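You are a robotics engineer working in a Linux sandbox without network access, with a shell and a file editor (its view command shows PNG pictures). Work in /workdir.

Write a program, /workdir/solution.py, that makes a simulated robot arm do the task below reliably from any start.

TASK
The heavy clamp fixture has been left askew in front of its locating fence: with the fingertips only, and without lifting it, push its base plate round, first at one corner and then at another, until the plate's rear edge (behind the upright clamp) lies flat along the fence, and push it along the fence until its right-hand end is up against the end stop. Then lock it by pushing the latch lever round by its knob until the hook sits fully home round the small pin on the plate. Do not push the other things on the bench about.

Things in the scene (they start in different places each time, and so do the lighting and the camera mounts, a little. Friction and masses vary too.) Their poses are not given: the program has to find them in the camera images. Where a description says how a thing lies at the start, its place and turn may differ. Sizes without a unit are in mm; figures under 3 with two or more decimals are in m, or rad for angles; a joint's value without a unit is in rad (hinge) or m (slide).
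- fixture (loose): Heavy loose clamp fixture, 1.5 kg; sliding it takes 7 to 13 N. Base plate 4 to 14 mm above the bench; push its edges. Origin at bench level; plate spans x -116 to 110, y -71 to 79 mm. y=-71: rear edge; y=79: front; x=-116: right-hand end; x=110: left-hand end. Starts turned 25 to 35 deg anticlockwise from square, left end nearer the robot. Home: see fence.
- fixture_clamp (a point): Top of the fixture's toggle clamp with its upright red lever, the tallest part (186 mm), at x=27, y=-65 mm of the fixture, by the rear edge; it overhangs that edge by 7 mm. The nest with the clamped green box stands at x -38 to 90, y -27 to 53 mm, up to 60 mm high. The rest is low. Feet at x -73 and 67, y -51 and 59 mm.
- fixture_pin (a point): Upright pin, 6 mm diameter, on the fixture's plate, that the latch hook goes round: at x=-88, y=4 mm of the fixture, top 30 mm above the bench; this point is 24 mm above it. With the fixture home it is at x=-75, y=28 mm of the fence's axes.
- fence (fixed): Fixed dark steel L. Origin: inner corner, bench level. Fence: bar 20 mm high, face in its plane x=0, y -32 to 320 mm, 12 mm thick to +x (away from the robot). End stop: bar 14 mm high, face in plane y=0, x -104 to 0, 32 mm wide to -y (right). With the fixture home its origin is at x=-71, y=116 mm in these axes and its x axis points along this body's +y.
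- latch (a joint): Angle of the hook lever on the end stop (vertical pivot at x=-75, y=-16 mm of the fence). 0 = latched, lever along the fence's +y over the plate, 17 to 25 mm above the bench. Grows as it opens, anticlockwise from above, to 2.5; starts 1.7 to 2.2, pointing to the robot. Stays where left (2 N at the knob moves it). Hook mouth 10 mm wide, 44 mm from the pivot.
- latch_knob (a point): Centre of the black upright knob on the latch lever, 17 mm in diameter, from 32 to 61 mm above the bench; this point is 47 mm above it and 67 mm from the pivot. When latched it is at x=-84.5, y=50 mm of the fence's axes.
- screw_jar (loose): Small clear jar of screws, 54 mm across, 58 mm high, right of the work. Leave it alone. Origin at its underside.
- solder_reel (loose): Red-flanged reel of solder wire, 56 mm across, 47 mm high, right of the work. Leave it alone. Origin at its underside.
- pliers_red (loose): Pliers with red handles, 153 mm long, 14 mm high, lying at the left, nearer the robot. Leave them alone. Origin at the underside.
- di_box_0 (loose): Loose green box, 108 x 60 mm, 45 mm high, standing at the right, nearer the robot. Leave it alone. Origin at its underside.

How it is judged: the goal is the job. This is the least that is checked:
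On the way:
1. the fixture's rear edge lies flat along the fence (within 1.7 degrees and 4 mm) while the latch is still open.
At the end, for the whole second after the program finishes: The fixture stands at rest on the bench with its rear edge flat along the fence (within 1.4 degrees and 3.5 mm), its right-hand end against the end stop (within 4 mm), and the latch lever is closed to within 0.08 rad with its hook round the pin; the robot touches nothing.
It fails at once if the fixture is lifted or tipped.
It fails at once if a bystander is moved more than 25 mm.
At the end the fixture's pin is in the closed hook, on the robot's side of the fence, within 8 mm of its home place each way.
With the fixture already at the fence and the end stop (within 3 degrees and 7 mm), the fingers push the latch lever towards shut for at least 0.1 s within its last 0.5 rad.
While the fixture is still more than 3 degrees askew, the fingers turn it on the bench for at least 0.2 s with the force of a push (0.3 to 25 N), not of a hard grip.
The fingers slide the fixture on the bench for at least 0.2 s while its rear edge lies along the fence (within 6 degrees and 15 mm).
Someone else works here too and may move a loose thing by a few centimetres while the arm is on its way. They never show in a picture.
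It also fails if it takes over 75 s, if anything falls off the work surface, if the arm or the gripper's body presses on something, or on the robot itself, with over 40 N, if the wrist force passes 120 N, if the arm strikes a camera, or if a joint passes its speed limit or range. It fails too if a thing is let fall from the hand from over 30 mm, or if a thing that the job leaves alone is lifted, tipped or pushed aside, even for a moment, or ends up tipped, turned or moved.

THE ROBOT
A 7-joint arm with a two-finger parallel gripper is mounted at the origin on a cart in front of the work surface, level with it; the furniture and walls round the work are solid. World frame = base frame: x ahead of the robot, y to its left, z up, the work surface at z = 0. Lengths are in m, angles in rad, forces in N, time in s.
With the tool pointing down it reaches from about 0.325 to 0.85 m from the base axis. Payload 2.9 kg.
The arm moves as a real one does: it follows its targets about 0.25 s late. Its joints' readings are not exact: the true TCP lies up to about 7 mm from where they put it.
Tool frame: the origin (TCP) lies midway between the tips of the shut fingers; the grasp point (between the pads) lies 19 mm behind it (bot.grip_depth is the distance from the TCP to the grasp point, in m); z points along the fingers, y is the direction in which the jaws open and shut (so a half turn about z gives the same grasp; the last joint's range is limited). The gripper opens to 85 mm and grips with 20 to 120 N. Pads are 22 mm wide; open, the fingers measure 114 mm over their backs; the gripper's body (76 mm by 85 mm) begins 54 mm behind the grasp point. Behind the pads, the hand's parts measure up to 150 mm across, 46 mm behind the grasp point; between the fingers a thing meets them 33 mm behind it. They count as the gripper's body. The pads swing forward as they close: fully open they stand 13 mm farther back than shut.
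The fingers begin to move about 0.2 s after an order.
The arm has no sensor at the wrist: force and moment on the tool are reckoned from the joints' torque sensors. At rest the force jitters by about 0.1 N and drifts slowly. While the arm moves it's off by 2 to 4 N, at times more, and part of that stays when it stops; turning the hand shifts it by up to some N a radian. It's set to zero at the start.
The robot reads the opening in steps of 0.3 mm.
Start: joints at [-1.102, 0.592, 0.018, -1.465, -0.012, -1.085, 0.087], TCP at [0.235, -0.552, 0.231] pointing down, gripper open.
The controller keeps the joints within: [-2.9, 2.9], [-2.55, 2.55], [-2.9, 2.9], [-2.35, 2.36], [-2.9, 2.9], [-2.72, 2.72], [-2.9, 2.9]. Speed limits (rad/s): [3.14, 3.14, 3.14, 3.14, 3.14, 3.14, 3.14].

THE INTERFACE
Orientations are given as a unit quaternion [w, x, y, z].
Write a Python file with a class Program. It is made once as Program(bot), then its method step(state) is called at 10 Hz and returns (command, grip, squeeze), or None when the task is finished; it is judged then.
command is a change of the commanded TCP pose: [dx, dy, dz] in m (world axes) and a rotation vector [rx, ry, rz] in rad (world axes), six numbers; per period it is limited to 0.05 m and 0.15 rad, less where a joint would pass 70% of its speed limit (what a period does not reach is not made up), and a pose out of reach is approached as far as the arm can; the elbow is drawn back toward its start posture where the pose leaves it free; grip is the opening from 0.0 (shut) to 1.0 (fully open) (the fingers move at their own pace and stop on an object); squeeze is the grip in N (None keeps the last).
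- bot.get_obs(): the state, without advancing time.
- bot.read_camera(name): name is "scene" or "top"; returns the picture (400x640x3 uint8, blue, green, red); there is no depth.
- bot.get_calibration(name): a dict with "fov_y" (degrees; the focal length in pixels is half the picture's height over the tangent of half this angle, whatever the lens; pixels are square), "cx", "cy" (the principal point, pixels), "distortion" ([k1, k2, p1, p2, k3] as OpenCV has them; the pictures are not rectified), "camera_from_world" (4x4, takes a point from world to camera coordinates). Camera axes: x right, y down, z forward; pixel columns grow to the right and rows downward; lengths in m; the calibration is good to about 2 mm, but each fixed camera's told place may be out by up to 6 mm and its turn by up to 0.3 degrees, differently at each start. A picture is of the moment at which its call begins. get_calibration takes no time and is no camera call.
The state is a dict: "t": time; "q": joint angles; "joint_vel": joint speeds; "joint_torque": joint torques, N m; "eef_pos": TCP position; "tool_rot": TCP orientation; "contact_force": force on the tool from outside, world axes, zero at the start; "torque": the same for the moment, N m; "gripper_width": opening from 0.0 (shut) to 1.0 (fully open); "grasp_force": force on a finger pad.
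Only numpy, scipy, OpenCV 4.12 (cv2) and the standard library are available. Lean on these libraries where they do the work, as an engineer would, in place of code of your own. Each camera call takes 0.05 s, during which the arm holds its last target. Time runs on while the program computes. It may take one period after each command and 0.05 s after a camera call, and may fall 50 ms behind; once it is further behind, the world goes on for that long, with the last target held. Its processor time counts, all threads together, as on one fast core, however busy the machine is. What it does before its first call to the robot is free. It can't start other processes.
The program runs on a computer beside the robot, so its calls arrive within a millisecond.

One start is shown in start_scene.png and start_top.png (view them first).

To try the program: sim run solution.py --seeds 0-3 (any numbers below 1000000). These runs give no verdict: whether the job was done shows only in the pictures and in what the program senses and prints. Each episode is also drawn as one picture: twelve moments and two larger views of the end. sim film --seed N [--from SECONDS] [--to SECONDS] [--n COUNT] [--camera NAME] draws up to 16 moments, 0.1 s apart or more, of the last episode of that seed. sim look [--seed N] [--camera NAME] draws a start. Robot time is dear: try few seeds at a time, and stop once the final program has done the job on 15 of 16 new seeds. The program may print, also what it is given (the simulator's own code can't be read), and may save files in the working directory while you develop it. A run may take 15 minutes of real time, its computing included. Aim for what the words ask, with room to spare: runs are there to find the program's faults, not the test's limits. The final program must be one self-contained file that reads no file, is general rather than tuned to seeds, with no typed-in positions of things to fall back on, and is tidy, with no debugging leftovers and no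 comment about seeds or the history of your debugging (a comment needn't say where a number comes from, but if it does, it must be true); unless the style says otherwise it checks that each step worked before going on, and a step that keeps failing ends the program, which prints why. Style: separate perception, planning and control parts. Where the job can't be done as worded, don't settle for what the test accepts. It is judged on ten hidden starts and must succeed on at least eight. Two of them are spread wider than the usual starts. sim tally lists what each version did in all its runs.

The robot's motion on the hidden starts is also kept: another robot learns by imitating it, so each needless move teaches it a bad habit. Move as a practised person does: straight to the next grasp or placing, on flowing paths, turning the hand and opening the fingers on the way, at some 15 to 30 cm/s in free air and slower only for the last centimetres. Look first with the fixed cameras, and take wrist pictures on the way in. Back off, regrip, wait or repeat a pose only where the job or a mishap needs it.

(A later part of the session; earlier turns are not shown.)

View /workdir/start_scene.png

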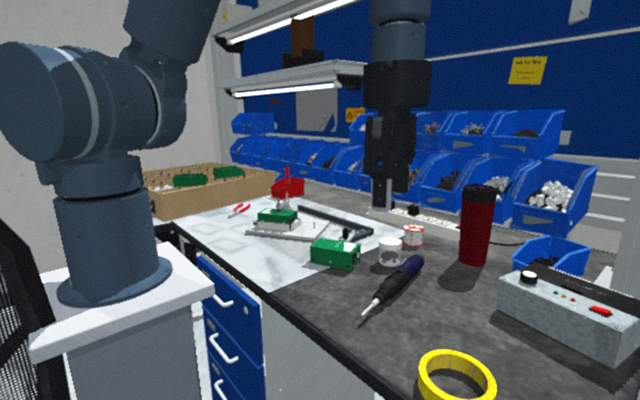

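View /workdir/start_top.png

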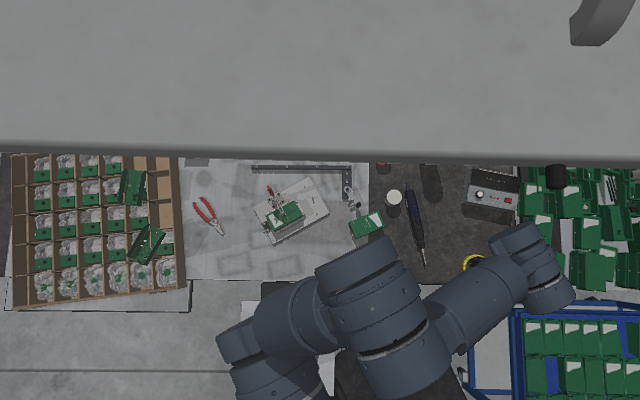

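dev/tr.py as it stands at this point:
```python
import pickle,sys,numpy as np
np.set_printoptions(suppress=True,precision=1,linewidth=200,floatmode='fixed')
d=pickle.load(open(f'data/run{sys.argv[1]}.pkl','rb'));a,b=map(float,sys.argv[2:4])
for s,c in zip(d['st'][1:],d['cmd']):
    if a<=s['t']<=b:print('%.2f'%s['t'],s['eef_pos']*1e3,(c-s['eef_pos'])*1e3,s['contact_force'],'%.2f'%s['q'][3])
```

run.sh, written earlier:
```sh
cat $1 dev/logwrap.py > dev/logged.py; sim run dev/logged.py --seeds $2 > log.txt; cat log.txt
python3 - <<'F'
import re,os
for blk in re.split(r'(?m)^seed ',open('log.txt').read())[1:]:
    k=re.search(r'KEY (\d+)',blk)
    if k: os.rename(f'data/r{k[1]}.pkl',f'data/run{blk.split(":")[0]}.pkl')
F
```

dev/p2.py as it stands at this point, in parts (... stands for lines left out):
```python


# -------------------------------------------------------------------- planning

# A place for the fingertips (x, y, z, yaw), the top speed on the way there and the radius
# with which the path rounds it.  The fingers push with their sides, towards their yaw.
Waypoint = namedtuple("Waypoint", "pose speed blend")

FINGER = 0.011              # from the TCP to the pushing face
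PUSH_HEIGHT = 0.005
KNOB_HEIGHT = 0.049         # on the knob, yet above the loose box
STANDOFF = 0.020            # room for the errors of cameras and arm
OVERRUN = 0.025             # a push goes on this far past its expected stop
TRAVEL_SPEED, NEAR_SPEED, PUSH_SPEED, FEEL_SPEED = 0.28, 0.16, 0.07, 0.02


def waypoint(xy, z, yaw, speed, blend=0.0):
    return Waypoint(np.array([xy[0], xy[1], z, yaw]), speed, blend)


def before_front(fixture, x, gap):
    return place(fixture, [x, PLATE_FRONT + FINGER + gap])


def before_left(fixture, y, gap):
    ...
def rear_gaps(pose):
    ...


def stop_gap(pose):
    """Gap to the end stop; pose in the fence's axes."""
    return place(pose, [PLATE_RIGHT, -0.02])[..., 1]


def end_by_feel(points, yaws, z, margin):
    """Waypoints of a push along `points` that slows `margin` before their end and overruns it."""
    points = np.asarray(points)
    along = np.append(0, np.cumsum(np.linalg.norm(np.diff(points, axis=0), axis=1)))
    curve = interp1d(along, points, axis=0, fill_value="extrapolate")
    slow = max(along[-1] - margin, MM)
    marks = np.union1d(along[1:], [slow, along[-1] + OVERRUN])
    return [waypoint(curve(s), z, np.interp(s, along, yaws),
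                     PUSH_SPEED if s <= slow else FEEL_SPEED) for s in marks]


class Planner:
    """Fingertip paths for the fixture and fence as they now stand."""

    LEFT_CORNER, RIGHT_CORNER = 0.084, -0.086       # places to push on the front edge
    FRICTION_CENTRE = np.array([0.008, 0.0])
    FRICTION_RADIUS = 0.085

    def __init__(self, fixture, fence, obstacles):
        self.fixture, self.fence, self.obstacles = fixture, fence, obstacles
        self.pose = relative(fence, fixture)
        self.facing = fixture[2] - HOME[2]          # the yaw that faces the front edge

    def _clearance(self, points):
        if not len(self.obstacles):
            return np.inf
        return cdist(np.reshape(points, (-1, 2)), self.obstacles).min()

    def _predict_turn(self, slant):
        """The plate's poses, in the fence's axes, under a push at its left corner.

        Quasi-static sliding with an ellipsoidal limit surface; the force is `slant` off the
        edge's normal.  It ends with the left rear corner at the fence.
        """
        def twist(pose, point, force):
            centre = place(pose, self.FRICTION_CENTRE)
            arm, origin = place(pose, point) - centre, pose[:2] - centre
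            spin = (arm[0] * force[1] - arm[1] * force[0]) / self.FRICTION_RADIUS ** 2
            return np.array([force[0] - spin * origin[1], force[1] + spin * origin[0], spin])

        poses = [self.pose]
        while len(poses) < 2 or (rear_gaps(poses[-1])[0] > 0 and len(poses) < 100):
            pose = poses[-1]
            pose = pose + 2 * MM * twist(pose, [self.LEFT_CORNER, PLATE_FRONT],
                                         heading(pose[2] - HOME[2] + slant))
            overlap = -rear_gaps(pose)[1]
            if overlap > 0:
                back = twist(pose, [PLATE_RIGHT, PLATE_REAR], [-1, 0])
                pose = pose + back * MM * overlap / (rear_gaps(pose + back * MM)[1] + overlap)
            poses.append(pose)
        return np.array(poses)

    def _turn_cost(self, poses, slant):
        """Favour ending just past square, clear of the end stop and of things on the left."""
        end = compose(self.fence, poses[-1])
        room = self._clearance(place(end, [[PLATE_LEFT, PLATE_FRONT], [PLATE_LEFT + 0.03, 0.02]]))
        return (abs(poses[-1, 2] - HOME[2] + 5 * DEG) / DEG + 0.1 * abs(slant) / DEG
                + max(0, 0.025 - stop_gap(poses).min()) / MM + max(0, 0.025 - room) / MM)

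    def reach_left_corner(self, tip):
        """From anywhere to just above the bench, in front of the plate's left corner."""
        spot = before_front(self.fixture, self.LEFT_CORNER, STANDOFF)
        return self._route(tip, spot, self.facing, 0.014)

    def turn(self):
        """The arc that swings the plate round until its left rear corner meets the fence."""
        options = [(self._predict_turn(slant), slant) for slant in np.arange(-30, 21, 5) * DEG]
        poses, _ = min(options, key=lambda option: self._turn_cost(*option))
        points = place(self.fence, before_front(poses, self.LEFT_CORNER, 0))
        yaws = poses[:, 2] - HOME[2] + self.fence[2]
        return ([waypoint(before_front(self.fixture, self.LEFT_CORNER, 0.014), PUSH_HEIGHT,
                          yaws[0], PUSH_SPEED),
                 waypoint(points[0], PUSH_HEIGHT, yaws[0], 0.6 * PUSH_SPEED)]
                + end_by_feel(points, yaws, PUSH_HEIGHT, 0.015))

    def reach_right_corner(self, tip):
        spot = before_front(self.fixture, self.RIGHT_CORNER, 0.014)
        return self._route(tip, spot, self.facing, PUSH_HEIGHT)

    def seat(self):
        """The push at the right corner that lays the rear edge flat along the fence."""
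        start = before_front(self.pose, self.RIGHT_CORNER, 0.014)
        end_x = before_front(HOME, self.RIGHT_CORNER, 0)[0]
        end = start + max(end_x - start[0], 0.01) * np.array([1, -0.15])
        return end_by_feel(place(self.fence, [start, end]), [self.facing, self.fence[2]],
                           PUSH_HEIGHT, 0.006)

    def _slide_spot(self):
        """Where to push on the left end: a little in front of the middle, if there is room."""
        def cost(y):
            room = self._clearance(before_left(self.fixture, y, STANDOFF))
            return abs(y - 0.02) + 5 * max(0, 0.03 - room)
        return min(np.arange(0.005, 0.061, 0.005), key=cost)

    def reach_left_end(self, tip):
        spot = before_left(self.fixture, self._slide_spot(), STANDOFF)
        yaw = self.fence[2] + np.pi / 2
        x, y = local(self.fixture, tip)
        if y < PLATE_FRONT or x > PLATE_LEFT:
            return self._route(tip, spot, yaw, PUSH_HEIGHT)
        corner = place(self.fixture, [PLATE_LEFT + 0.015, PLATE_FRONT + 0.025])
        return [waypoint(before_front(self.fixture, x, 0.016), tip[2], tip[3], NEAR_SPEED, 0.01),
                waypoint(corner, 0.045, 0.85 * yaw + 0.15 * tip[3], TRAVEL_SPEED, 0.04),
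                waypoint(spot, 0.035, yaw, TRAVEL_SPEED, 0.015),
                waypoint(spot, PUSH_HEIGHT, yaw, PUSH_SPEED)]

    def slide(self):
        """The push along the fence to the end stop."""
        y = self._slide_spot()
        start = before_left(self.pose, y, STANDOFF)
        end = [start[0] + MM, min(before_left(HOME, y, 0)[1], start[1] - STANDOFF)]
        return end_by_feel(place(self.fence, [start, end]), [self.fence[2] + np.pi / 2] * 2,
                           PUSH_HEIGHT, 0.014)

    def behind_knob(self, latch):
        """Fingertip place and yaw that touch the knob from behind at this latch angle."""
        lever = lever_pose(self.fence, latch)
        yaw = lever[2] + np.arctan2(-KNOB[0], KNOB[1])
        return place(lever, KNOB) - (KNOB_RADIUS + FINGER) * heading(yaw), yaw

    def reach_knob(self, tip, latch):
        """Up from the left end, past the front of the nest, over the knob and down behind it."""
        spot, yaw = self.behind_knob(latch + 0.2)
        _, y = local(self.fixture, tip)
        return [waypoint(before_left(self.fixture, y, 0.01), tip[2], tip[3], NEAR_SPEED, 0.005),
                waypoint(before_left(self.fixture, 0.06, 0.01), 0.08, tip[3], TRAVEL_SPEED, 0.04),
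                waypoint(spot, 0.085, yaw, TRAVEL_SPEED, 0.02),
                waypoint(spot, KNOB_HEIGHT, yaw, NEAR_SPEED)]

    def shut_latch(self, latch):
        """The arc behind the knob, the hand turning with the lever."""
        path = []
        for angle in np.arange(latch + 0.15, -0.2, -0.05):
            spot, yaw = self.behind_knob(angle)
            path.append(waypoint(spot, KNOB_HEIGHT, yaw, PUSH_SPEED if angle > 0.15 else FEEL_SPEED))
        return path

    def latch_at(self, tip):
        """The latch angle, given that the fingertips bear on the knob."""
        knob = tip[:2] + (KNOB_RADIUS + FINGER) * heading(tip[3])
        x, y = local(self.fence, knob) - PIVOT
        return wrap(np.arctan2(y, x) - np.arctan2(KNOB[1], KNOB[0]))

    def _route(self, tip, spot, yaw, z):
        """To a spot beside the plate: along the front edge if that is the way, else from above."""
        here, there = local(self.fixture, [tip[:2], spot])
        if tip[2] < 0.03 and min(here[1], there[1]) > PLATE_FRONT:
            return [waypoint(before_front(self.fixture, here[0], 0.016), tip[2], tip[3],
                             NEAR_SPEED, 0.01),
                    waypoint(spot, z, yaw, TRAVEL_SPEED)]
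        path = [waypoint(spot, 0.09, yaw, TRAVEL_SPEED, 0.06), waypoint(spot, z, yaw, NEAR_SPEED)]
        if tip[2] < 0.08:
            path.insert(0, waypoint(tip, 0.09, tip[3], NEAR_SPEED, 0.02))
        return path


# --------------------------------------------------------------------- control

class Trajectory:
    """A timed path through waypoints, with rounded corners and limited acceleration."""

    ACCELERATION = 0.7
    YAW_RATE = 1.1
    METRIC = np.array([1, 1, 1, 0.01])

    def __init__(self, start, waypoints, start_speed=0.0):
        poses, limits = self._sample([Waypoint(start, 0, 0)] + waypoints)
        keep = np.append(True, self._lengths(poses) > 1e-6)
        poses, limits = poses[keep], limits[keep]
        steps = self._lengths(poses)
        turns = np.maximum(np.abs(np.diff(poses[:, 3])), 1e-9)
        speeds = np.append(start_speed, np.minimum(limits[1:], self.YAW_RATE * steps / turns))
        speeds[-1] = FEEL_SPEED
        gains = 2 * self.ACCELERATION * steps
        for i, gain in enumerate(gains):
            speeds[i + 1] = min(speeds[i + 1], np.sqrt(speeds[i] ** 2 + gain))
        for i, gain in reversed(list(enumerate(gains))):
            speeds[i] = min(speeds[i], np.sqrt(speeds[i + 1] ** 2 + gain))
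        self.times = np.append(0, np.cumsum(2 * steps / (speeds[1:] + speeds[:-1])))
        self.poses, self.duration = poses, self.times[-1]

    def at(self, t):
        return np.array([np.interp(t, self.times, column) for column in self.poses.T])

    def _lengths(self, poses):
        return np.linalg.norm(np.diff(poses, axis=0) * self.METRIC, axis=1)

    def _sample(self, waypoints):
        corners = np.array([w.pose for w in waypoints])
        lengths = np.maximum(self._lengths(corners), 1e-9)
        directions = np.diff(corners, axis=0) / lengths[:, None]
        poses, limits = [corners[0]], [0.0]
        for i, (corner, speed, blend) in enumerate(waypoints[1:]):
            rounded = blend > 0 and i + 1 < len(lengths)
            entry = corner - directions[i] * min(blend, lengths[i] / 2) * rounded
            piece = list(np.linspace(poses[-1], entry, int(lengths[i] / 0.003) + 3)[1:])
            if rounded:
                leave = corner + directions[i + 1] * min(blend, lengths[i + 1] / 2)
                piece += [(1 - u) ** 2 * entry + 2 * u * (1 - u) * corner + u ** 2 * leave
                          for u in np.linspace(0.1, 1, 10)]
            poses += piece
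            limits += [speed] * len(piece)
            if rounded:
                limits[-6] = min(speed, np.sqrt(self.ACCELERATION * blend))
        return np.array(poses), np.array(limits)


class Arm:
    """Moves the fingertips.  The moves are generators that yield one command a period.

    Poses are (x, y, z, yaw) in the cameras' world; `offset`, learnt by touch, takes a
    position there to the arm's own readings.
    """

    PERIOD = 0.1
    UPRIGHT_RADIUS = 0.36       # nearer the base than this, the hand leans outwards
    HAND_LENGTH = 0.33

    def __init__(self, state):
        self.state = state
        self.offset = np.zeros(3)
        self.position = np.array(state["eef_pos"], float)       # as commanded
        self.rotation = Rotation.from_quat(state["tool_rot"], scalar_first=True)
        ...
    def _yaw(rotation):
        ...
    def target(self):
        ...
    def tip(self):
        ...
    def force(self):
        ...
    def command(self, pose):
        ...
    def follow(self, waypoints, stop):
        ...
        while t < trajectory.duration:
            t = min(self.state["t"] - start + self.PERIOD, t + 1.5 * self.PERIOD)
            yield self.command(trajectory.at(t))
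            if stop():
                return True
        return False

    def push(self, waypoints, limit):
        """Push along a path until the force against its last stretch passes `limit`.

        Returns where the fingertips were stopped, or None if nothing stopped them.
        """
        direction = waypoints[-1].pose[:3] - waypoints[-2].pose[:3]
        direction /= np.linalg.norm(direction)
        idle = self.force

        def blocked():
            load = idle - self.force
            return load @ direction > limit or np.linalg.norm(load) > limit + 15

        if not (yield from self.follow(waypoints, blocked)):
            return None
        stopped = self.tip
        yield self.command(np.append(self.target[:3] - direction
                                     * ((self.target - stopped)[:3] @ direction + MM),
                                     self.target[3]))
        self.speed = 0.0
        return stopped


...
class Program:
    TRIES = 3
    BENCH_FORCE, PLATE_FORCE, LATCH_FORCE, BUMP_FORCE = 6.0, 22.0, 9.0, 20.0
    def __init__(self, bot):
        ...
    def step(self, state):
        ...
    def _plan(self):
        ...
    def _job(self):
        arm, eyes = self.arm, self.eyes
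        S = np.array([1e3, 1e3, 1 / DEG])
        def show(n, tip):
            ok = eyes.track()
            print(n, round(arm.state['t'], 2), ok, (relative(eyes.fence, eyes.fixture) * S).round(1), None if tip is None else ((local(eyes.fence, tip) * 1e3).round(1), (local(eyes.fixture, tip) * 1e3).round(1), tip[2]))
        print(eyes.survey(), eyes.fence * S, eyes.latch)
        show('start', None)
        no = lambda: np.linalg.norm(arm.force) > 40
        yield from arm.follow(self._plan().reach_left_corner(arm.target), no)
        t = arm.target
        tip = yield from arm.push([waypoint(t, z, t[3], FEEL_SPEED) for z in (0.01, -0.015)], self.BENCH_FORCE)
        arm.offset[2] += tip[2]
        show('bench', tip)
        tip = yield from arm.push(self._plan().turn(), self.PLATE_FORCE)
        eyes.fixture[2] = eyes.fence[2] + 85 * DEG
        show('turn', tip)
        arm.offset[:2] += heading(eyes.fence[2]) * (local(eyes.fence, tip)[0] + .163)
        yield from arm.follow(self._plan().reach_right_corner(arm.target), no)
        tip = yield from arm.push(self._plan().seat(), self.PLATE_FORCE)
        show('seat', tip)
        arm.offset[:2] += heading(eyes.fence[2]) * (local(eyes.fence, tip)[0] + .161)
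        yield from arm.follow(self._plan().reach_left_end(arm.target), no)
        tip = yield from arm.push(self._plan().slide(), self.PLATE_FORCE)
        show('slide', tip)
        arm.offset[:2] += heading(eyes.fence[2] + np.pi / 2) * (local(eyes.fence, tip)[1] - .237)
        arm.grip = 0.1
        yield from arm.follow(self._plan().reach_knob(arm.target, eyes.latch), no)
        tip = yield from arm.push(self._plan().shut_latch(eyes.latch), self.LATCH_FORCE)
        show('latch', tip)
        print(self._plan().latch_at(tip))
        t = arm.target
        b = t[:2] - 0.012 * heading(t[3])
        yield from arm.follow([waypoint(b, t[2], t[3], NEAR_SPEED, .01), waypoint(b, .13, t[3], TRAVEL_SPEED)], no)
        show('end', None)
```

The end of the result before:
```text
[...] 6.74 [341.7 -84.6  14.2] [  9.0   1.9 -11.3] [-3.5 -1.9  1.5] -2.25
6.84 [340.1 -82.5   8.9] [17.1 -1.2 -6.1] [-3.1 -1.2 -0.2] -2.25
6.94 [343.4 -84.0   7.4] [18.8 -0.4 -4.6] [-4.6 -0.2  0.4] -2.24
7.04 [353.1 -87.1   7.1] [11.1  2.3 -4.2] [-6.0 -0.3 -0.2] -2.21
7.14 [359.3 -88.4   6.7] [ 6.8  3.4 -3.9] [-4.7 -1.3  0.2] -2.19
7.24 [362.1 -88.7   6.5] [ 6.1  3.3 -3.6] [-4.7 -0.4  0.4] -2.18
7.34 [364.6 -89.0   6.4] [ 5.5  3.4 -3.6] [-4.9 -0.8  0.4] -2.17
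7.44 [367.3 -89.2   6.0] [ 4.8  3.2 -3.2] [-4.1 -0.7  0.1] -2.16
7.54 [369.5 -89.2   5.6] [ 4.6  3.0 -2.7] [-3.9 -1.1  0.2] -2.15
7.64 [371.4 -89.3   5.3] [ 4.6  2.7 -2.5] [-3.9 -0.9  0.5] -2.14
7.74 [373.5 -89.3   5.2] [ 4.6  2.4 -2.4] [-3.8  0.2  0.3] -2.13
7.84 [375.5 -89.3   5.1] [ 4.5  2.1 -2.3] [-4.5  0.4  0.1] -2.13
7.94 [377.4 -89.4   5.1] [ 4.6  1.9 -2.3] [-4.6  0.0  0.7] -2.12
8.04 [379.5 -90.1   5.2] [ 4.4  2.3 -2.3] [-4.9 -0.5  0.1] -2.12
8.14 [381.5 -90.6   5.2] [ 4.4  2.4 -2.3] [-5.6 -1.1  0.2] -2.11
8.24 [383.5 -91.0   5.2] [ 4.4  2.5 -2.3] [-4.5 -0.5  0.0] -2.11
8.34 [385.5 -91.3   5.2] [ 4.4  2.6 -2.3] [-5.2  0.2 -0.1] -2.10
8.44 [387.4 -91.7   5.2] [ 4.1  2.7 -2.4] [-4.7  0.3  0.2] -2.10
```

```bash
cd /workdir; python3 - <<'E'
s=open('dev/p2.py').read()
def cut(a,b,new):
    global s
    i=s.index(a);j=s.index(b,i);s=s[:i]+new+s[j:]
s=s.replace('''"pose speed blend")
''','''"pose speed blend")
# A push: fingertip poses from first touch to the expected stop, and how unsure that stop is.
Stroke = namedtuple("Stroke", "poses doubt")
''')
cut("OVERRUN = 0.025","\n\n\ndef waypoint","TRAVEL_SPEED, NEAR_SPEED, PUSH_SPEED = 0.28, 0.16, 0.08")
cut("def end_by_feel","class Planner",'''def stroke(points, z, yaws, doubt):
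    return Stroke(np.column_stack([points, np.full(len(points), z), yaws]), doubt)


''')
cut("        return ([waypoint(before_front(self.fixture, self.LEFT_CORNER, 0.014)","\n    def reach_right","        return stroke(points, PUSH_HEIGHT, yaws, 0.006)\n")
cut("        start = before_front(self.pose, self.RIGHT_CORNER, 0.014)","\n    def _slide_spot",'''        start = before_front(self.pose, self.RIGHT_CORNER, 0)
        end_x = before_front(HOME, self.RIGHT_CORNER, 0)[0]
        end = start + max(end_x - start[0], MM) * np.array([1, -0.15])
        return stroke(place(self.fence, [start, end]), PUSH_HEIGHT, [self.facing, self.fence[2]],
                      0.004)
''')
cut("        start = before_left(self.pose, y, STANDOFF)","\n    def behind_knob",'''        start = before_left(self.pose, y, 0)
        end = start + max(start[1] - before_left(HOME, y, 0)[1], MM) * np.array([0.015, -1])
        return stroke(place(self.fence, [start, end]), PUSH_HEIGHT,
                      [self.fence[2] + np.pi / 2] * 2, 0.005)
''')
cut("        path = []\n        for angle","\n    def latch_at",'''        points, yaws = zip(*map(self.behind_knob, np.linspace(max(latch, 0.05), 0, 40)))
        return stroke(points, KNOB_HEIGHT, yaws, 0.003)
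''')
s=s.replace("self.facing, 0.014)","self.facing, 0.009)").replace("speeds[-1] = FEEL_SPEED","speeds[-1] = 0.02")
cut("    def push(self","\n\n# -----",'''    def find_bench(self):
        """Let the fingertips down the last millimetres to learn the bench's height."""
        idle, pose = self.force, self.target
        while self.force[2] - idle[2] < self.BENCH_FORCE:
            if pose[2] < -0.015:
                return False
            pose[2] -= self.CREEP * self.PERIOD
            yield self.command(pose)
        # At a steady creep the arm is a known lag behind its target, which places the target.
        self.position = self.state["eef_pos"] - Z * self.CREEP * self.LAG
        self.offset[2] = self.state["eef_pos"][2]
        pose = self.target
        pose[2] = PUSH_HEIGHT
        for _ in range(5):
            yield self.command(pose)
            if self.force[2] - idle[2] < self.BENCH_FORCE:
                break
        return True

    def push(self, plan, limit):
        """Push along a stroke until the force against it passes `limit`.

        Where the first touch is felt tells how far off the stop will be, so the fingers need
        to creep only just before it.  Returns where they were stopped, or None.
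        """
        poses = np.vstack([self.target, plan.poses])
        marks = np.append(0, np.cumsum(np.linalg.norm(np.diff(poses[:, :2], axis=0), axis=1)))
        beyond = poses[-1].copy()
        beyond[:2] += (poses[-1] - poses[-2])[:2] / (marks[-1] - marks[-2]) * self.OVERRUN
        touch, stop, end = marks[1], marks[-1], marks[-1] + self.OVERRUN
        path = interp1d(np.append(marks, end), np.vstack([poses, beyond]), axis=0)
        fine = np.arange(0, end, MM / 2)
        trail = path(fine)[:, :2]
        idle, touched, early = self.force, False, self.TOUCH_RANGE
        sent = reached = speed = 0.0
        while sent < end:
            left = stop - early - plan.doubt - sent
            speed = min(speed + 0.03, PUSH_SPEED if sent > touch else PUSH_SPEED / 2,
                        self.CREEP + 3 * max(left, 0))
            sent = min(sent + speed * self.PERIOD, end)
            yield self.command(path(sent))
            tip, before = self.tip, reached
            nearest = min(np.linalg.norm(trail - tip[:2], axis=1).argmin(), len(trail) - 2)
            reached, ahead = fine[nearest], (trail[nearest + 1] - trail[nearest]) / fine[1]
            face = heading(tip[3]) * np.sign(heading(tip[3]) @ ahead)
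            load = idle - self.force
            if load[:2] @ face > limit or np.linalg.norm(load) > limit + 15:
                yield self.command(np.append(tip[:2] - 0.006 * face, self.target[2:]))
                return tip
            if not touched and load[:2] @ face > self.TOUCH_FORCE:
                touched = True
                if abs(touch - reached) < self.TOUCH_RANGE:
                    early = touch - (before + reached) / 2
                print('touch', round(early*1e3,1))
        return None
''')
s=s.replace("    HAND_LENGTH = 0.33\n","""    HAND_LENGTH = 0.33
    LAG = 0.25
    CREEP = 0.007               # m/s; the arm is stiff, so it meets hard stops slowly
    OVERRUN = 0.025             # a push goes on this far past its expected stop
    TOUCH_RANGE = 0.012
    TOUCH_FORCE, BENCH_FORCE = 3.5, 4.0
""")
cut("        t = arm.target\n        tip = yield from arm.push([waypoint(t, z","        tip = yield from arm.push(self._plan().turn","        yield from arm.find_bench()\n        print(arm.offset)\n")
open('dev/p2.py','w').write(s)
E
cat dev/p1.py dev/p2.py > dev/draft.py; bash dev/run.sh dev/draft.py 6; python3 dev/tr.py 6 3 40
```

```text
seed 6: ran (29.89 s, 0.29 s of it while the program computed)
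  peaks (forces smoothed over 0.04 s; joint_speed as a share of its limit): {'wrist_N': 33.17, 'joint_speed': 0.34}
  printed:
    True [ 6.37909871e+02 -1.43231650e+02 -3.38368032e-01] 2.0527808334814517
    start 0.0 True [-137.3  184.9  118. ] None
    [ 0.          0.         -0.00201345]
    touch -0.2
    turn 10.04 True [-79.8 195.6  82.7] (array([-166.,  283.]), array([75.8, 96.5]), np.float64(0.001501025813290785))
    touch 7.2
    seat 14.69 True [-67.4 201.   90.3] (array([-163.,  119.]), array([-81.5,  96. ]), np.float64(0.0038896577897320726))
    touch -7.2
    slide 20.14 True [-68.4 119.   90. ] (array([-84.1, 231.5]), array([112.5,  15.8]), np.float64(0.007408307466909837))
    touch 12.0
    latch 27.79 False [-68.4 119.   90. ] (array([-101. ,   48.5]), array([-70.5,  32.6]), np.float64(0.048650287951910204))
    -0.04359094833584809
    end 28.54 True [-68.4 118.9  88.9] None
    KEY 11243215
seed 6 drawn, picture: /workdir/pics/film_16_6.png
1 run
3.04 [364.5  61.8  34.9] [  0.7   4.1 -25.9] [-4.4 -1.0  0.5] -2.30
3.14 [364.8  62.6  24.5] [  0.5   3.3 -16.2] [-3.8 -2.1  0.8] -2.30
3.24 [365.7  62.7  18.2] [ -0.4   3.2 -10.6] [-3.3 -1.1  1.0] -2.29
3.34 [366.1  62.7  14.6] [-0.8  3.2 -7.7] [-3.7 -1.9  0.4] -2.29
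3.44 [366.2  62.7  12.4] [-0.9  3.2 -6.2] [-3.7 -1.9  0.6] -2.28
3.54 [366.1  62.6  10.9] [-0.8  3.2 -5.4] [-3.4 -2.1  1.0] -2.28
3.64 [365.9  62.6   9.7] [-0.7  3.3 -4.9] [-3.6 -2.2  0.6] -2.28
3.74 [365.8  62.5   8.6] [-0.5  3.3 -4.5] [-4.3 -1.9  0.7] -2.27
3.84 [365.7  62.5   7.7] [-0.4  3.4 -4.3] [-4.1 -2.4  0.3] -2.27
3.94 [365.6  62.5   6.9] [-0.4  3.4 -4.2] [-4.2 -1.3 -0.2] -2.27
4.04 [365.6  62.4   6.1] [-0.4  3.4 -4.1] [-3.8 -1.3  0.2] -2.27
4.14 [365.6  62.4   5.4] [-0.4  3.4 -4.1] [-3.8 -1.4  0.7] -2.26
4.24 [365.6  62.4   4.7] [-0.4  3.5 -4.1] [-3.4 -1.6  0.5] -2.26
4.34 [365.6  62.4   4.0] [-0.4  3.5 -4.1] [-3.8 -1.7  0.7] -2.26
4.44 [365.6  62.4   3.3] [-0.4  3.5 -4.1] [-3.9 -2.0  0.5] -2.26
4.54 [365.6  62.4   2.5] [-0.4  3.5 -4.0] [-3.6 -2.3  0.7] -2.25
4.64 [365.6  62.4   1.8] [-0.4  3.5 -4.0] [-3.8 -2.3  0.6] -2.25
4.74 [365.6  62.4   1.1] [-0.4  3.5 -4.0] [-4.3 -2.4  0.7] -2.25
4.84 [365.6  62.4   0.4] [-0.4  3.5 -4.0] [-4.3 -2.2  0.5] -2.25
4.94 [365.6  62.4  -0.3] [-0.4  3.5 -4.0] [-4.6 -2.3  0.9] -2.25
5.04 [365.6  62.4  -1.0] [-0.4  3.5 -4.0] [-4.8 -1.8  0.5] -2.24
5.14 [365.6  62.4  -1.7] [-0.4  3.5 -4.0] [-5.1 -2.0  0.5] -2.24
5.24 [365.6  62.4  -2.0] [-0.4  3.5 -4.4] [-6.6 -0.3 15.6] -2.24
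5.34 [365.6  62.3  -2.1] [-0.0  0.0  5.1] [-10.0   2.6  36.9] -2.24
5.44 [365.7  62.3  -2.0] [-0.0  0.1  5.0] [-10.3   3.0  25.3] -2.24
5.54 [365.7  62.3  -2.0] [-0.1  0.1  5.0] [-10.5   2.4  12.4] -2.24
5.64 [366.8  62.0  -1.7] [-1.2  0.4  4.7] [-4.0 -2.0  0.2] -2.24
5.74 [365.7  61.6  -1.4] [2.3 2.5 4.3] [-4.3 -1.1  0.5] -2.23
5.84 [365.2  61.9  -0.4] [6.0 4.6 3.4] [-4.5 -1.7 -0.2] -2.23
5.94 [367.7  63.6   1.1] [6.8 5.3 1.9] [-4.8 -2.0 -0.7] -2.22
6.04 [370.9  65.9   2.1] [6.8 5.4 0.9] [-4.8 -1.2 -1.0] -2.21
6.14 [374.4  68.4   3.1] [ 6.5  5.2 -0.1] [-4.3 -1.6  0.1] -2.20
6.24 [377.1  70.7   4.0] [ 6.7  5.6 -1.0] [-6.8 -2.5 -1.9] -2.19
6.34 [380.9  73.5   5.1] [ 7.4  8.2 -2.1] [-7.1 -2.4 -2.4] -2.18
6.44 [385.4  76.8   5.8] [ 8.2 10.8 -2.8] [-7.5 -3.8 -0.9] -2.17
6.54 [388.7  80.7   5.0] [10.4 12.7 -2.0] [-8.4 -4.3  2.1] -2.15
6.64 [392.7  85.8   3.7] [12.3 13.2 -0.7] [-8.0 -3.7  1.9] -2.13
6.74 [397.4  91.3   3.0] [13.5 13.0  0.0] [-7.2 -3.2  3.0] -2.10
6.84 [402.8  96.9   2.9] [14.3 12.5  0.1] [-6.6 -3.4  1.8] -2.08
6.94 [408.6 102.3   2.9] [14.9 11.8  0.1] [-6.8 -2.3  2.1] -2.06
7.04 [414.6 107.5   2.8] [15.5 11.1  0.2] [-8.8 -2.3  2.5] -2.03
7.14 [420.7 112.5   2.7] [16.2 10.5  0.3] [-7.6 -3.0  2.9] -2.01
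7.24 [427.1 117.2   2.7] [16.7  9.7  0.3] [-7.5 -2.0  3.1] -1.98
7.34 [433.7 121.6   2.6] [17.3  9.0  0.4] [-7.7 -2.7  2.7] -1.95
7.44 [440.4 125.8   2.5] [17.4  8.0  0.5] [-7.1 -1.9  2.7] -1.93
7.54 [447.2 129.7   2.4] [15.4  6.3  0.6] [-6.5 -2.0  2.6] -1.90
7.64 [453.6 133.0   2.2] [12.4  4.3  0.7] [-6.5 -1.5  2.7] -1.88
7.74 [458.8 135.6   2.1] [9.7 2.7 0.9] [-6.4 -0.5  2.3] -1.86
7.84 [462.8 137.4   2.1] [7.3 1.6 0.9] [-7.2  0.1  1.7] -1.85
7.94 [465.9 138.7   2.2] [5.5 0.7 0.8] [-6.4 -1.3  0.6] -1.84
8.04 [467.9 140.0   2.3] [ 4.3 -0.3  0.7] [-6.6 -1.3 -1.7] -1.84
8.14 [469.6 140.1   2.7] [ 3.2 -0.1  0.3] [-7.6 -0.5 -1.8] -1.83
8.24 [471.3 139.7   3.3] [ 2.2  0.5 -0.3] [-6.4  0.4 -1.9] -1.83
8.34 [472.2 139.3   3.6] [ 1.9  1.1 -0.6] [-6.9  0.9 -2.1] -1.83
8.44 [472.8 139.7   3.3] [ 2.0  0.9 -0.3] [-7.0 -0.2  2.0] -1.83
8.54 [473.1 140.0   2.8] [2.4 0.8 0.2] [-7.8 -0.6  3.1] -1.83
8.64 [473.2 140.1   2.4] [2.9 1.0 0.6] [-10.0   0.4   5.6] -1.83
8.74 [473.3 140.1   2.1] [3.6 1.1 0.8] [-11.5   0.9   7.4] -1.83
8.84 [473.3 140.2   2.0] [4.2 1.3 1.0] [-13.1   0.6   9.1] -1.83
8.94 [473.3 140.2   1.8] [4.8 1.5 1.2] [-14.0   0.4  10.7] -1.83
9.04 [473.4 140.3   1.5] [5.4 1.7 1.4] [-15.0   1.0  11.5] -1.82
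9.14 [473.4 140.3   1.3] [6.1 1.8 1.7] [-16.3   0.4  12.9] -1.82
9.24 [473.4 140.4   1.0] [6.7 2.0 2.0] [-17.5   0.0  13.2] -1.82
9.34 [473.4 140.4   0.7] [7.4 2.2 2.3] [-18.3  -0.7  14.4] -1.82
9.44 [473.5 140.5   0.5] [8.0 2.4 2.5] [-19.0  -0.9  14.9] -1.82
9.54 [473.5 140.5   0.2] [8.6 2.6 2.8] [-20.5  -0.8  17.2] -1.82
9.64 [473.5 140.6   0.0] [9.3 2.7 3.0] [-21.5  -0.8  17.6] -1.82
9.74 [473.5 140.6  -0.2] [9.9 2.9 3.2] [-22.7  -0.6  18.9] -1.82
9.84 [473.5 140.7  -0.4] [10.6  3.1  3.4] [-24.1  -0.5  22.0] -1.82
9.94 [473.6 140.7  -0.5] [11.2  3.3  3.5] [-26.0  -0.1  20.9] -1.82
10.04 [473.6 140.8  -0.9] [-6.0  0.6  3.8] [-26.6   0.8  22.2] -1.82
10.19 [473.4 141.0  -1.3] [-12.7  -4.5   4.2] [-7.3  1.1  5.9] -1.83
10.29 [471.4 139.2  -1.0] [-13.8 -26.6   4.0] [-2.3  0.2  0.2] -1.85
10.39 [464.3 133.5  -0.2] [ -9.6 -45.5   3.2] [-3.8  1.8 -0.0] -1.87
10.49 [460.1 116.3   1.5] [ -8.8 -56.1   1.5] [-2.7  0.7  0.1] -1.90
10.59 [457.2  94.7   2.3] [ -9.3 -62.2   0.7] [-3.9  0.6  0.2] -1.93
10.69 [453.8  70.0   2.2] [ -8.7 -60.7   0.8] [-4.5  1.1  0.9] -1.95
10.79 [450.6  43.8   2.3] [ -7.5 -50.9   0.7] [-3.2  1.0  0.7] -1.97
10.89 [447.6  20.7   2.4] [ -5.6 -36.9   0.6] [-3.8 -0.2 -0.6] -1.99
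10.99 [445.1   2.7   2.5] [ -3.4 -21.4   0.5] [-3.1  0.2 -0.2] -2.00
11.09 [443.5  -9.0   2.5] [  1.3 -10.1   0.5] [-3.4 -0.2 -0.1] -2.01
11.19 [443.2 -14.4   2.5] [ 5.5 -5.2  0.5] [-2.6  0.2  0.2] -2.01
11.29 [443.3 -16.9   2.4] [ 9.1 -3.2  0.6] [-2.7  0.4  0.8] -2.01
11.39 [444.8 -18.6   2.7] [10.3 -1.9  0.3] [-5.4  0.2  0.1] -2.01
11.49 [452.2 -19.1   4.2] [ 4.7 -1.6 -1.2] [-7.4  0.1 -0.8] -2.00
11.59 [454.6 -19.5   5.1] [ 4.9 -1.6 -2.1] [-6.6 -0.8 -2.4] -1.99
11.69 [458.2 -20.5   5.9] [ 3.2 -0.9 -2.9] [-6.1 -1.9 -0.3] -1.98
11.79 [459.7 -20.7   4.8] [ 3.1 -0.9 -1.8] [-7.2 -0.8  3.2] -1.98
11.89 [460.9 -21.0   3.6] [ 2.8 -0.7 -0.6] [-7.9 -0.0  2.8] -1.97
11.99 [462.0 -21.4   3.0] [ 2.4 -0.4 -0.0] [-8.1 -0.0  3.3] -1.97
12.09 [462.9 -21.8   2.9] [ 2.1 -0.2  0.1] [-8.2 -1.0  3.3] -1.96
12.19 [463.8 -22.0   2.9] [ 2.0 -0.1  0.1] [-8.7 -1.7  2.8] -1.96
12.29 [464.5 -22.2   2.8] [ 1.9 -0.0  0.2] [-8.6 -2.6  3.4] -1.96
12.39 [465.3 -22.2   2.8] [ 1.8 -0.1  0.2] [-8.9 -3.0  4.2] -1.96
12.49 [466.1 -22.3   2.8] [ 1.8 -0.1  0.2] [-8.1 -2.8  4.0] -1.96
12.59 [466.8 -22.3   2.7] [ 1.7 -0.2  0.2] [-7.3 -3.1  3.8] -1.96
12.69 [467.5 -22.4   2.7] [ 1.7 -0.2  0.2] [-7.9 -3.2  2.4] -1.95
12.79 [468.2 -22.5   2.7] [ 1.7 -0.3  0.3] [-7.6 -3.2  2.6] -1.95
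12.89 [468.9 -22.5   2.7] [ 1.7 -0.3  0.3] [-7.4 -1.9  2.3] -1.95
12.99 [469.6 -22.6   2.7] [ 1.7 -0.3  0.3] [-7.5 -1.6  2.0] -1.95
13.09 [470.3 -22.7   2.7] [ 1.7 -0.3  0.3] [-7.7 -2.2  1.5] -1.95
13.19 [471.0 -22.8   2.7] [ 1.7 -0.3  0.3] [-7.5 -1.9  1.3] -1.95
13.29 [471.7 -22.9   2.7] [ 1.7 -0.3  0.3] [-7.3 -2.4  1.8] -1.94
13.39 [472.4 -23.1   2.7] [ 1.7 -0.3  0.3] [-7.3 -2.4  1.4] -1.94
13.49 [472.4 -23.1   2.7] [ 2.3 -0.3  0.3] [-9.0 -1.7  3.2] -1.94
13.59 [472.5 -23.2   2.7] [ 2.9 -0.4  0.3] [-11.2  -1.5   6.0] -1.94
13.69 [472.5 -23.3   2.6] [ 3.6 -0.4  0.3] [-12.7  -1.2   7.6] -1.94
13.79 [472.5 -23.3   2.6] [ 4.3 -0.5  0.4] [-14.4  -1.1   9.9] -1.94
13.89 [472.5 -23.3   2.5] [ 5.0 -0.6  0.5] [-15.5  -1.1  11.5] -1.94
13.99 [472.5 -23.3   2.4] [ 5.6 -0.7  0.6] [-17.1  -1.3  12.7] -1.93
14.09 [472.6 -23.3   2.4] [ 6.3 -0.8  0.6] [-18.9  -1.3  14.5] -1.93
14.19 [472.6 -23.3   2.2] [ 7.0 -1.0  0.8] [-20.5  -1.3  15.9] -1.93
14.29 [472.6 -23.3   2.1] [ 7.7 -1.1  0.8] [-21.6  -1.5  16.4] -1.93
14.39 [472.6 -23.3   2.1] [ 8.4 -1.2  0.9] [-23.4  -1.2  20.0] -1.93
14.49 [472.6 -23.3   2.0] [ 9.1 -1.3  1.0] [-25.0  -1.2  21.2] -1.93
14.59 [472.6 -23.3   1.9] [ 9.7 -1.4  1.1] [-27.0  -0.9  23.6] -1.92
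14.69 [472.6 -23.2   1.8] [-6.0  0.0  1.2] [-27.9  -1.5  23.7] -1.92
14.84 [472.4 -23.2   1.3] [-11.6   5.9   2.8] [-12.6  -1.3   9.3] -1.93
14.94 [471.0 -23.8  -0.5] [-10.1  29.2   9.0] [-1.7  0.2  1.0] -1.94
15.04 [462.7 -18.7   0.1] [-1.6 41.1 11.8] [-4.1 -4.0 -1.0] -1.96
15.14 [461.0  -2.4   4.1] [ 0.4 41.9 11.0] [-3.2 -2.0  0.1] -1.98
15.24 [461.7  14.0   8.2] [-0.2 42.4 10.3] [-3.6 -2.0 -0.2] -1.99
15.34 [462.6  30.8  11.5] [-0.9 42.7 10.2] [-4.1 -2.5  0.7] -1.99
15.44 [464.3  47.9  14.7] [-2.4 42.6 10.3] [-4.0 -2.0 -0.9] -2.00
15.54 [466.7  65.4  18.0] [-4.7 42.1 10.3] [-4.2 -3.0  0.2] -2.00
15.64 [466.5  82.5  21.3] [-4.2 42.0 10.3] [-5.8 -2.6 -0.4] -2.01
15.74 [466.5  99.7  24.5] [-4.1 41.9 10.3] [-4.0 -2.4 -0.8] -2.01
15.84 [465.3 116.3  27.5] [-1.1 41.9 10.4] [-3.4 -3.6 -0.8] -2.01
15.94 [462.8 132.3  30.0] [ 8.4 41.1  9.8] [-4.0 -3.8  0.1] -2.01
16.04 [462.2 147.6  32.2] [23.8 37.8  7.6] [-6.1 -4.5 -0.1] -2.00
16.14 [469.2 163.2  34.6] [40.7 29.0  2.7] [-5.8 -4.4 -0.4] -1.98
16.24 [484.0 178.8  39.6] [46.5 17.3 -4.6] [-5.8 -4.6  0.5] -1.94
16.34 [502.6 190.9  40.3] [ 40.3   7.6 -10.3] [-5.7 -4.2  1.0] -1.89
16.44 [520.1 196.3  37.4] [ 26.7   2.9 -18.0] [-4.0 -4.0  2.1] -1.84
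16.54 [533.2 199.2  31.8] [ 13.7  -0.1 -20.8] [-4.3 -3.6  0.7] -1.81
16.64 [540.1 200.7  23.7] [  6.8  -1.6 -19.7] [-2.9 -5.0  1.4] -1.78
16.74 [541.6 202.5  14.4] [  5.3  -3.3 -11.5] [-3.2 -4.9  0.6] -1.77
16.84 [542.7 197.2   7.4] [ 4.3 -1.0 -4.5] [-4.4 -4.4  0.0] -1.76
16.94 [544.7 193.8   4.5] [ 2.2 -1.6 -1.5] [-3.8 -3.4  0.4] -1.76
17.04 [546.1 194.3   3.8] [ 0.8 -6.2 -0.8] [-4.0 -3.8  0.1] -1.75
17.14 [546.7 192.1   3.8] [ 0.2 -8.0 -0.9] [-3.4 -2.9  0.1] -1.75
17.24 [547.0 188.9   3.7] [-0.0 -8.8 -0.7] [-4.1 -2.8  0.1] -1.75
17.34 [546.9 186.2   3.4] [  0.0 -10.0  -0.4] [-3.5 -2.1 -0.1] -1.75
17.44 [546.9 183.6   3.2] [  0.1 -14.4  -0.2] [-3.6 -2.4  0.4] -1.75
17.54 [547.1 181.1   3.3] [  0.0 -19.9  -0.3] [-4.1 -2.5 -0.2] -1.75
17.64 [548.8 175.5   3.5] [ -1.7 -22.4  -0.6] [-4.3 -2.4 -0.5] -1.75
17.74 [550.4 168.3   3.5] [ -3.1 -23.1  -0.5] [-8.0  3.4  3.9] -1.75
17.84 [550.3 159.8   3.0] [ -3.0 -22.6  -0.1] [-3.3  0.5  3.3] -1.76
17.94 [549.5 150.3   2.3] [ -2.2 -21.1   0.7] [-3.5  1.5  3.4] -1.76
18.04 [548.1 141.3   1.4] [ -0.6 -20.1   1.6] [-3.6  0.4  3.3] -1.77
18.14 [546.9 132.5   0.7] [  0.6 -19.3   2.3] [-4.1  1.0  4.5] -1.77
18.24 [546.4 124.2   0.2] [  1.2 -18.0   2.8] [-3.9  1.6  4.6] -1.78
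18.34 [546.0 116.1  -0.1] [  1.6 -14.9   3.1] [-4.1 -0.3  4.0] -1.78
18.44 [545.7 108.9   0.1] [  2.0 -11.1   2.9] [-3.5 -0.9 -2.7] -1.78
18.54 [546.1 103.3   1.1] [ 1.6 -7.9  1.8] [-3.9 -1.1 -1.6] -1.78
18.64 [546.9  99.7   2.0] [ 0.8 -6.0  1.0] [-4.4 -0.3 -2.7] -1.78
18.74 [546.8  97.0   2.3] [ 0.9 -4.5  0.7] [-3.1 -0.9 -2.9] -1.78
18.84 [546.3  94.8   2.5] [ 1.4 -3.1  0.5] [-3.8 -1.1 -3.1] -1.78
18.94 [545.8  93.1   2.7] [ 1.9 -2.2  0.3] [-3.3 -0.2 -2.5] -1.78
19.04 [545.3  91.5   2.9] [ 2.5 -1.3  0.1] [-3.3 -0.3 -2.9] -1.78
19.14 [545.0  89.9   3.2] [ 2.8 -0.4 -0.2] [-3.8  0.1 -2.3] -1.78
19.24 [547.1  89.5   4.1] [ 0.7 -0.6 -1.1] [-3.8  0.5 -3.2] -1.78
19.34 [549.1  89.2   4.8] [-1.3 -1.0 -1.9] [-3.5  3.3 -5.6] -1.77
19.44 [549.8  89.1   5.3] [-2.1 -1.6 -2.3] [-4.0  5.8 -6.8] -1.77
19.54 [549.9  89.0   5.4] [-2.1 -2.2 -2.5] [-5.1  9.1 -7.3] -1.77
19.64 [550.0  88.9   5.7] [-2.2 -2.9 -2.7] [-6.4 11.7 -7.6] -1.77
19.74 [550.1  88.9   6.1] [-2.4 -3.5 -3.1] [-7.2 12.0 -6.8] -1.77
19.84 [550.1  88.9   5.9] [-2.4 -4.2 -2.9] [-7.4 13.9 -5.3] -1.77
19.94 [550.1  88.8   5.5] [-2.4 -4.9 -2.5] [-7.8 15.7 -4.9] -1.77
20.04 [550.1  88.8   5.4] [-2.3 -5.5 -2.4] [-8.1 17.8 -4.5] -1.76
20.14 [550.1  88.7   5.3] [ 0.0  6.0 -2.4] [-8.7 19.7 -4.6] -1.76
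20.29 [551.3  89.0   5.4] [-2.5 12.5 -0.0] [-10.7   1.6  -1.8] -1.76
20.39 [555.9  89.9   7.4] [-16.8  11.9  14.6] [-3.8 -4.9  0.0] -1.75
20.49 [550.0  94.7   7.7] [-21.9   7.2  32.9] [-4.1 -5.4 -0.1] -1.75
20.59 [543.5  99.5  15.5] [-27.2  -1.1  45.5] [-2.1 -4.6 -1.8] -1.76
20.69 [534.1 100.3  32.8] [-24.1 -13.9  40.5] [-3.1 -3.4 -2.1] -1.78
20.79 [526.9  97.4  52.1] [-18.4 -33.1  26.3] [-3.0 -2.5 -0.5] -1.81
20.89 [520.6  91.4  66.6] [-10.5 -54.7  12.4] [-3.6 -1.0 -0.6] -1.83
20.99 [517.1  70.6  75.3] [ -5.2 -61.9   4.1] [-3.5 -3.6  1.6] -1.85
21.09 [516.1  47.0  78.6] [ -2.5 -66.3   1.2] [-2.7 -3.6  1.3] -1.86
21.19 [516.6  20.9  79.8] [ -1.3 -68.0   0.5] [-3.6 -3.7 -0.8] -1.87
21.29 [517.7  -6.5  80.5] [ -0.7 -68.6   0.2] [-2.8 -3.3 -0.4] -1.87
21.39 [518.5 -34.3  80.8] [  0.3 -68.7   0.3] [-2.7 -3.3  0.5] -1.87
21.49 [516.3 -62.0  80.0] [  4.2 -69.0   1.5] [-3.1 -3.6  1.4] -1.87
21.59 [515.4 -89.5  80.4] [  6.9 -69.4   1.6] [-2.2 -3.3 -0.2] -1.87
21.69 [ 518.9 -117.4   83.2] [  5.1 -68.9  -0.8] [-2.4 -4.3  0.8] -1.85
21.79 [ 522.2 -145.5   86.5] [  3.2 -62.6  -3.9] [-2.4 -4.2 -0.5] -1.83
21.89 [ 523.8 -172.1   87.4] [  2.4 -49.8  -9.6] [-2.5 -3.9  0.2] -1.81
21.99 [ 524.9 -194.7   86.6] [  1.6 -31.6 -22.8] [-1.8 -3.7  0.0] -1.79
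22.09 [ 525.5 -211.0   82.1] [  1.0 -15.3 -30.3] [-1.7 -3.4  1.7] -1.78
22.19 [ 522.4 -217.9   72.6] [  4.1  -8.4 -25.6] [-2.1 -4.5  2.1] -1.77
22.29 [ 525.1 -218.5   61.0] [ -1.2  -6.2 -14.0] [-1.7 -4.4  0.3] -1.76
22.39 [ 524.9 -222.1   52.4] [-4.3 -0.5 -5.4] [-1.5 -3.5 -0.5] -1.76
22.49 [ 520.7 -227.8   49.0] [-3.5  7.4 -2.0] [-2.5 -5.4 -0.1] -1.76
22.59 [ 519.5 -225.3   48.2] [-5.6  7.2 -1.2] [-1.9 -5.2 -0.8] -1.76
22.69 [ 518.4 -222.7   48.4] [-9.7  9.2 -1.4] [-0.9 -4.6 -0.8] -1.76
22.79 [ 516.3 -220.6   48.8] [-13.0  13.1  -1.9] [-2.0 -5.3  0.6] -1.76
22.89 [ 514.5 -217.4   49.6] [-15.7  16.4  -2.6] [-2.0 -6.3  0.3] -1.76
22.99 [ 511.9 -213.4   50.5] [-16.9  19.4  -3.5] [-3.0 -8.7  0.2] -1.76
23.09 [ 506.3 -207.6   50.3] [-14.3  21.1  -3.3] [-4.4 -9.6  0.2] -1.76
23.19 [ 501.3 -201.0   50.2] [-11.5  22.2  -3.3] [ -7.1 -10.6   3.0] -1.77
23.29 [ 498.9 -193.4   50.2] [-10.3  22.5  -3.3] [-6.3 -9.6  1.1] -1.77
23.39 [ 496.7 -185.3   50.1] [-8.4 22.4 -3.1] [-5.8 -7.4  1.5] -1.77
23.49 [ 494.9 -177.0   49.8] [-6.0 22.1 -2.9] [-7.3 -7.7  1.7] -1.77
23.59 [ 493.4 -168.6   49.4] [-2.9 21.5 -2.4] [-3.1 -7.1  2.1] -1.77
23.69 [ 491.2 -160.1   48.4] [ 1.7 20.6 -1.4] [-3.3 -7.6  0.3] -1.77
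23.79 [ 491.8 -152.6   47.9] [ 4.3 20.4 -0.9] [-7.6 -4.8  1.9] -1.76
23.89 [ 495.4 -145.7   47.6] [ 4.9 20.4 -0.6] [-7.6 -5.8 -1.0] -1.75
23.99 [ 498.4 -138.2   47.5] [ 6.6 19.0 -0.6] [-7.6 -4.1  0.7] -1.74
24.09 [ 502.1 -131.2   47.5] [ 6.5 16.0 -0.5] [-7.6 -4.7 -0.1] -1.73
24.19 [ 506.5 -125.1   47.4] [ 4.9 12.5 -0.4] [-6.7 -3.6  1.6] -1.71
24.29 [ 510.5 -120.5   47.3] [ 2.9  9.7 -0.3] [-4.9 -4.1  0.6] -1.70
24.39 [ 513.7 -117.3   47.3] [ 1.1  7.6 -0.3] [-5.6 -5.4  1.3] -1.69
24.49 [ 516.1 -115.1   47.3] [-0.2  6.2 -0.3] [-5.6 -5.0 -0.2] -1.68
24.59 [ 517.8 -113.3   47.3] [-1.2  5.0 -0.3] [-5.3 -4.7 -1.6] -1.68
24.69 [ 518.4 -112.6   47.5] [-1.2  4.7 -0.5] [-6.4 -3.5 -1.4] -1.68
24.79 [ 517.8 -112.6   47.8] [-0.1  5.1 -0.8] [-5.2 -2.4  0.3] -1.68
24.89 [ 517.5 -110.6   46.7] [0.8 3.5 0.2] [-5.1 -4.4  1.1] -1.68
24.99 [ 518.0 -107.9   45.6] [0.9 1.2 1.4] [-5.4 -3.4  1.5] -1.68
25.09 [ 518.5 -105.6   44.5] [ 0.9 -0.7  2.5] [-5.2 -2.9  1.9] -1.68
25.19 [ 519.2 -104.8   43.9] [ 0.9 -1.1  3.1] [-5.2 -3.2  3.5] -1.68
25.29 [ 519.9 -104.6   44.6] [ 0.7 -1.0  2.4] [-6.8 -1.0 -0.6] -1.68
25.39 [ 521.5 -104.4   46.0] [-0.2 -0.8  0.9] [-6.1  0.3 -1.4] -1.68
25.49 [ 521.9 -104.6   47.0] [-0.0 -0.3  0.0] [-5.1 -0.5 -1.0] -1.68
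25.59 [ 521.5 -104.8   47.3] [ 0.9  0.4 -0.3] [-3.5 -0.4 -0.6] -1.68
25.69 [ 521.2 -104.5   47.2] [ 1.9  0.3 -0.2] [-3.4 -0.6 -0.5] -1.68
25.79 [ 521.0 -103.9   47.0] [2.6 0.2 0.0] [-3.4 -1.3 -0.2] -1.69
25.89 [ 521.8 -103.8   46.8] [2.5 0.3 0.2] [-4.6 -1.1 -0.3] -1.69
25.99 [ 522.2 -103.6   46.7] [2.7 0.5 0.3] [-6.9 -1.0  1.0] -1.69
26.09 [ 523.1 -103.2   46.7] [2.4 0.4 0.3] [-7.1 -0.4  0.8] -1.69
26.19 [ 524.0 -102.8   46.7] [2.1 0.3 0.3] [-6.7  0.2  0.5] -1.69
26.29 [ 524.8 -102.5   46.7] [1.9 0.3 0.3] [-6.9  0.1  0.9] -1.69
26.39 [ 525.5 -102.2   46.7] [1.9 0.3 0.3] [-7.0  0.4  1.6] -1.69
26.49 [ 526.2 -101.9   46.7] [1.8 0.3 0.3] [-7.4  1.1  1.1] -1.69
26.59 [ 526.9 -101.6   46.7] [1.7 0.4 0.3] [-7.4  2.1  1.1] -1.69
26.69 [ 527.5 -101.3   46.7] [1.7 0.4 0.3] [-6.8  2.2  1.4] -1.69
26.79 [ 528.1 -101.1   46.6] [1.8 0.4 0.3] [-7.2  2.5  2.1] -1.69
26.89 [ 528.8 -100.8   46.6] [1.7 0.5 0.3] [-7.5  2.7  1.5] -1.69
26.99 [ 529.7 -100.6   46.7] [1.4 0.5 0.3] [-7.3  2.1  0.4] -1.69
27.09 [ 530.7 -100.3   46.8] [1.0 0.6 0.2] [-7.7  1.5 -0.1] -1.69
27.19 [ 531.1 -100.2   46.7] [1.4 0.8 0.3] [-6.7  1.2  0.5] -1.69
27.29 [ 531.3 -100.1   46.7] [1.8 1.0 0.2] [-7.0  0.5  0.7] -1.69
27.39 [531.7 -99.9  46.7] [2.0 1.1 0.3] [-8.2 -0.2  0.8] -1.69
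27.49 [531.8 -99.8  46.7] [2.5 1.3 0.3] [-9.2 -1.1  1.0] -1.69
27.59 [532.0 -99.7  46.7] [2.9 1.5 0.3] [-11.1  -1.7   1.9] -1.69
27.69 [532.1 -99.6  46.6] [3.4 1.7 0.3] [-12.4  -2.3   2.3] -1.69
27.79 [532.2 -99.6  46.6] [-6.0 -0.9  0.4] [-13.6  -2.9   2.9] -1.69
27.94 [531.6 -99.8  46.7] [-15.5  -2.1   2.4] [-5.3 -0.0  0.8] -1.71
28.04 [ 527.4 -100.8   47.4] [-13.1  -1.3  21.3] [-2.4 -0.9 -0.2] -1.72
28.14 [ 520.7 -101.4   51.7] [-6.3 -0.6 38.8] [-4.2 -1.2 -1.2] -1.74
28.24 [ 521.3 -101.0   65.1] [-7.0 -1.1 44.8] [-3.9  0.6 -1.2] -1.74
28.34 [ 517.7 -101.1   83.5] [-3.4 -1.0 38.9] [-2.8  0.3 -1.4] -1.74
28.44 [ 514.8 -103.5  101.0] [-0.5  1.4 26.9] [-3.9 -0.8 -0.7] -1.74
28.54 [ 512.4 -103.6  114.2] [ 1.9  1.5 13.8] [-4.2 -1.8 -0.6] -1.74
```

View /workdir/pics/film_16_6.png

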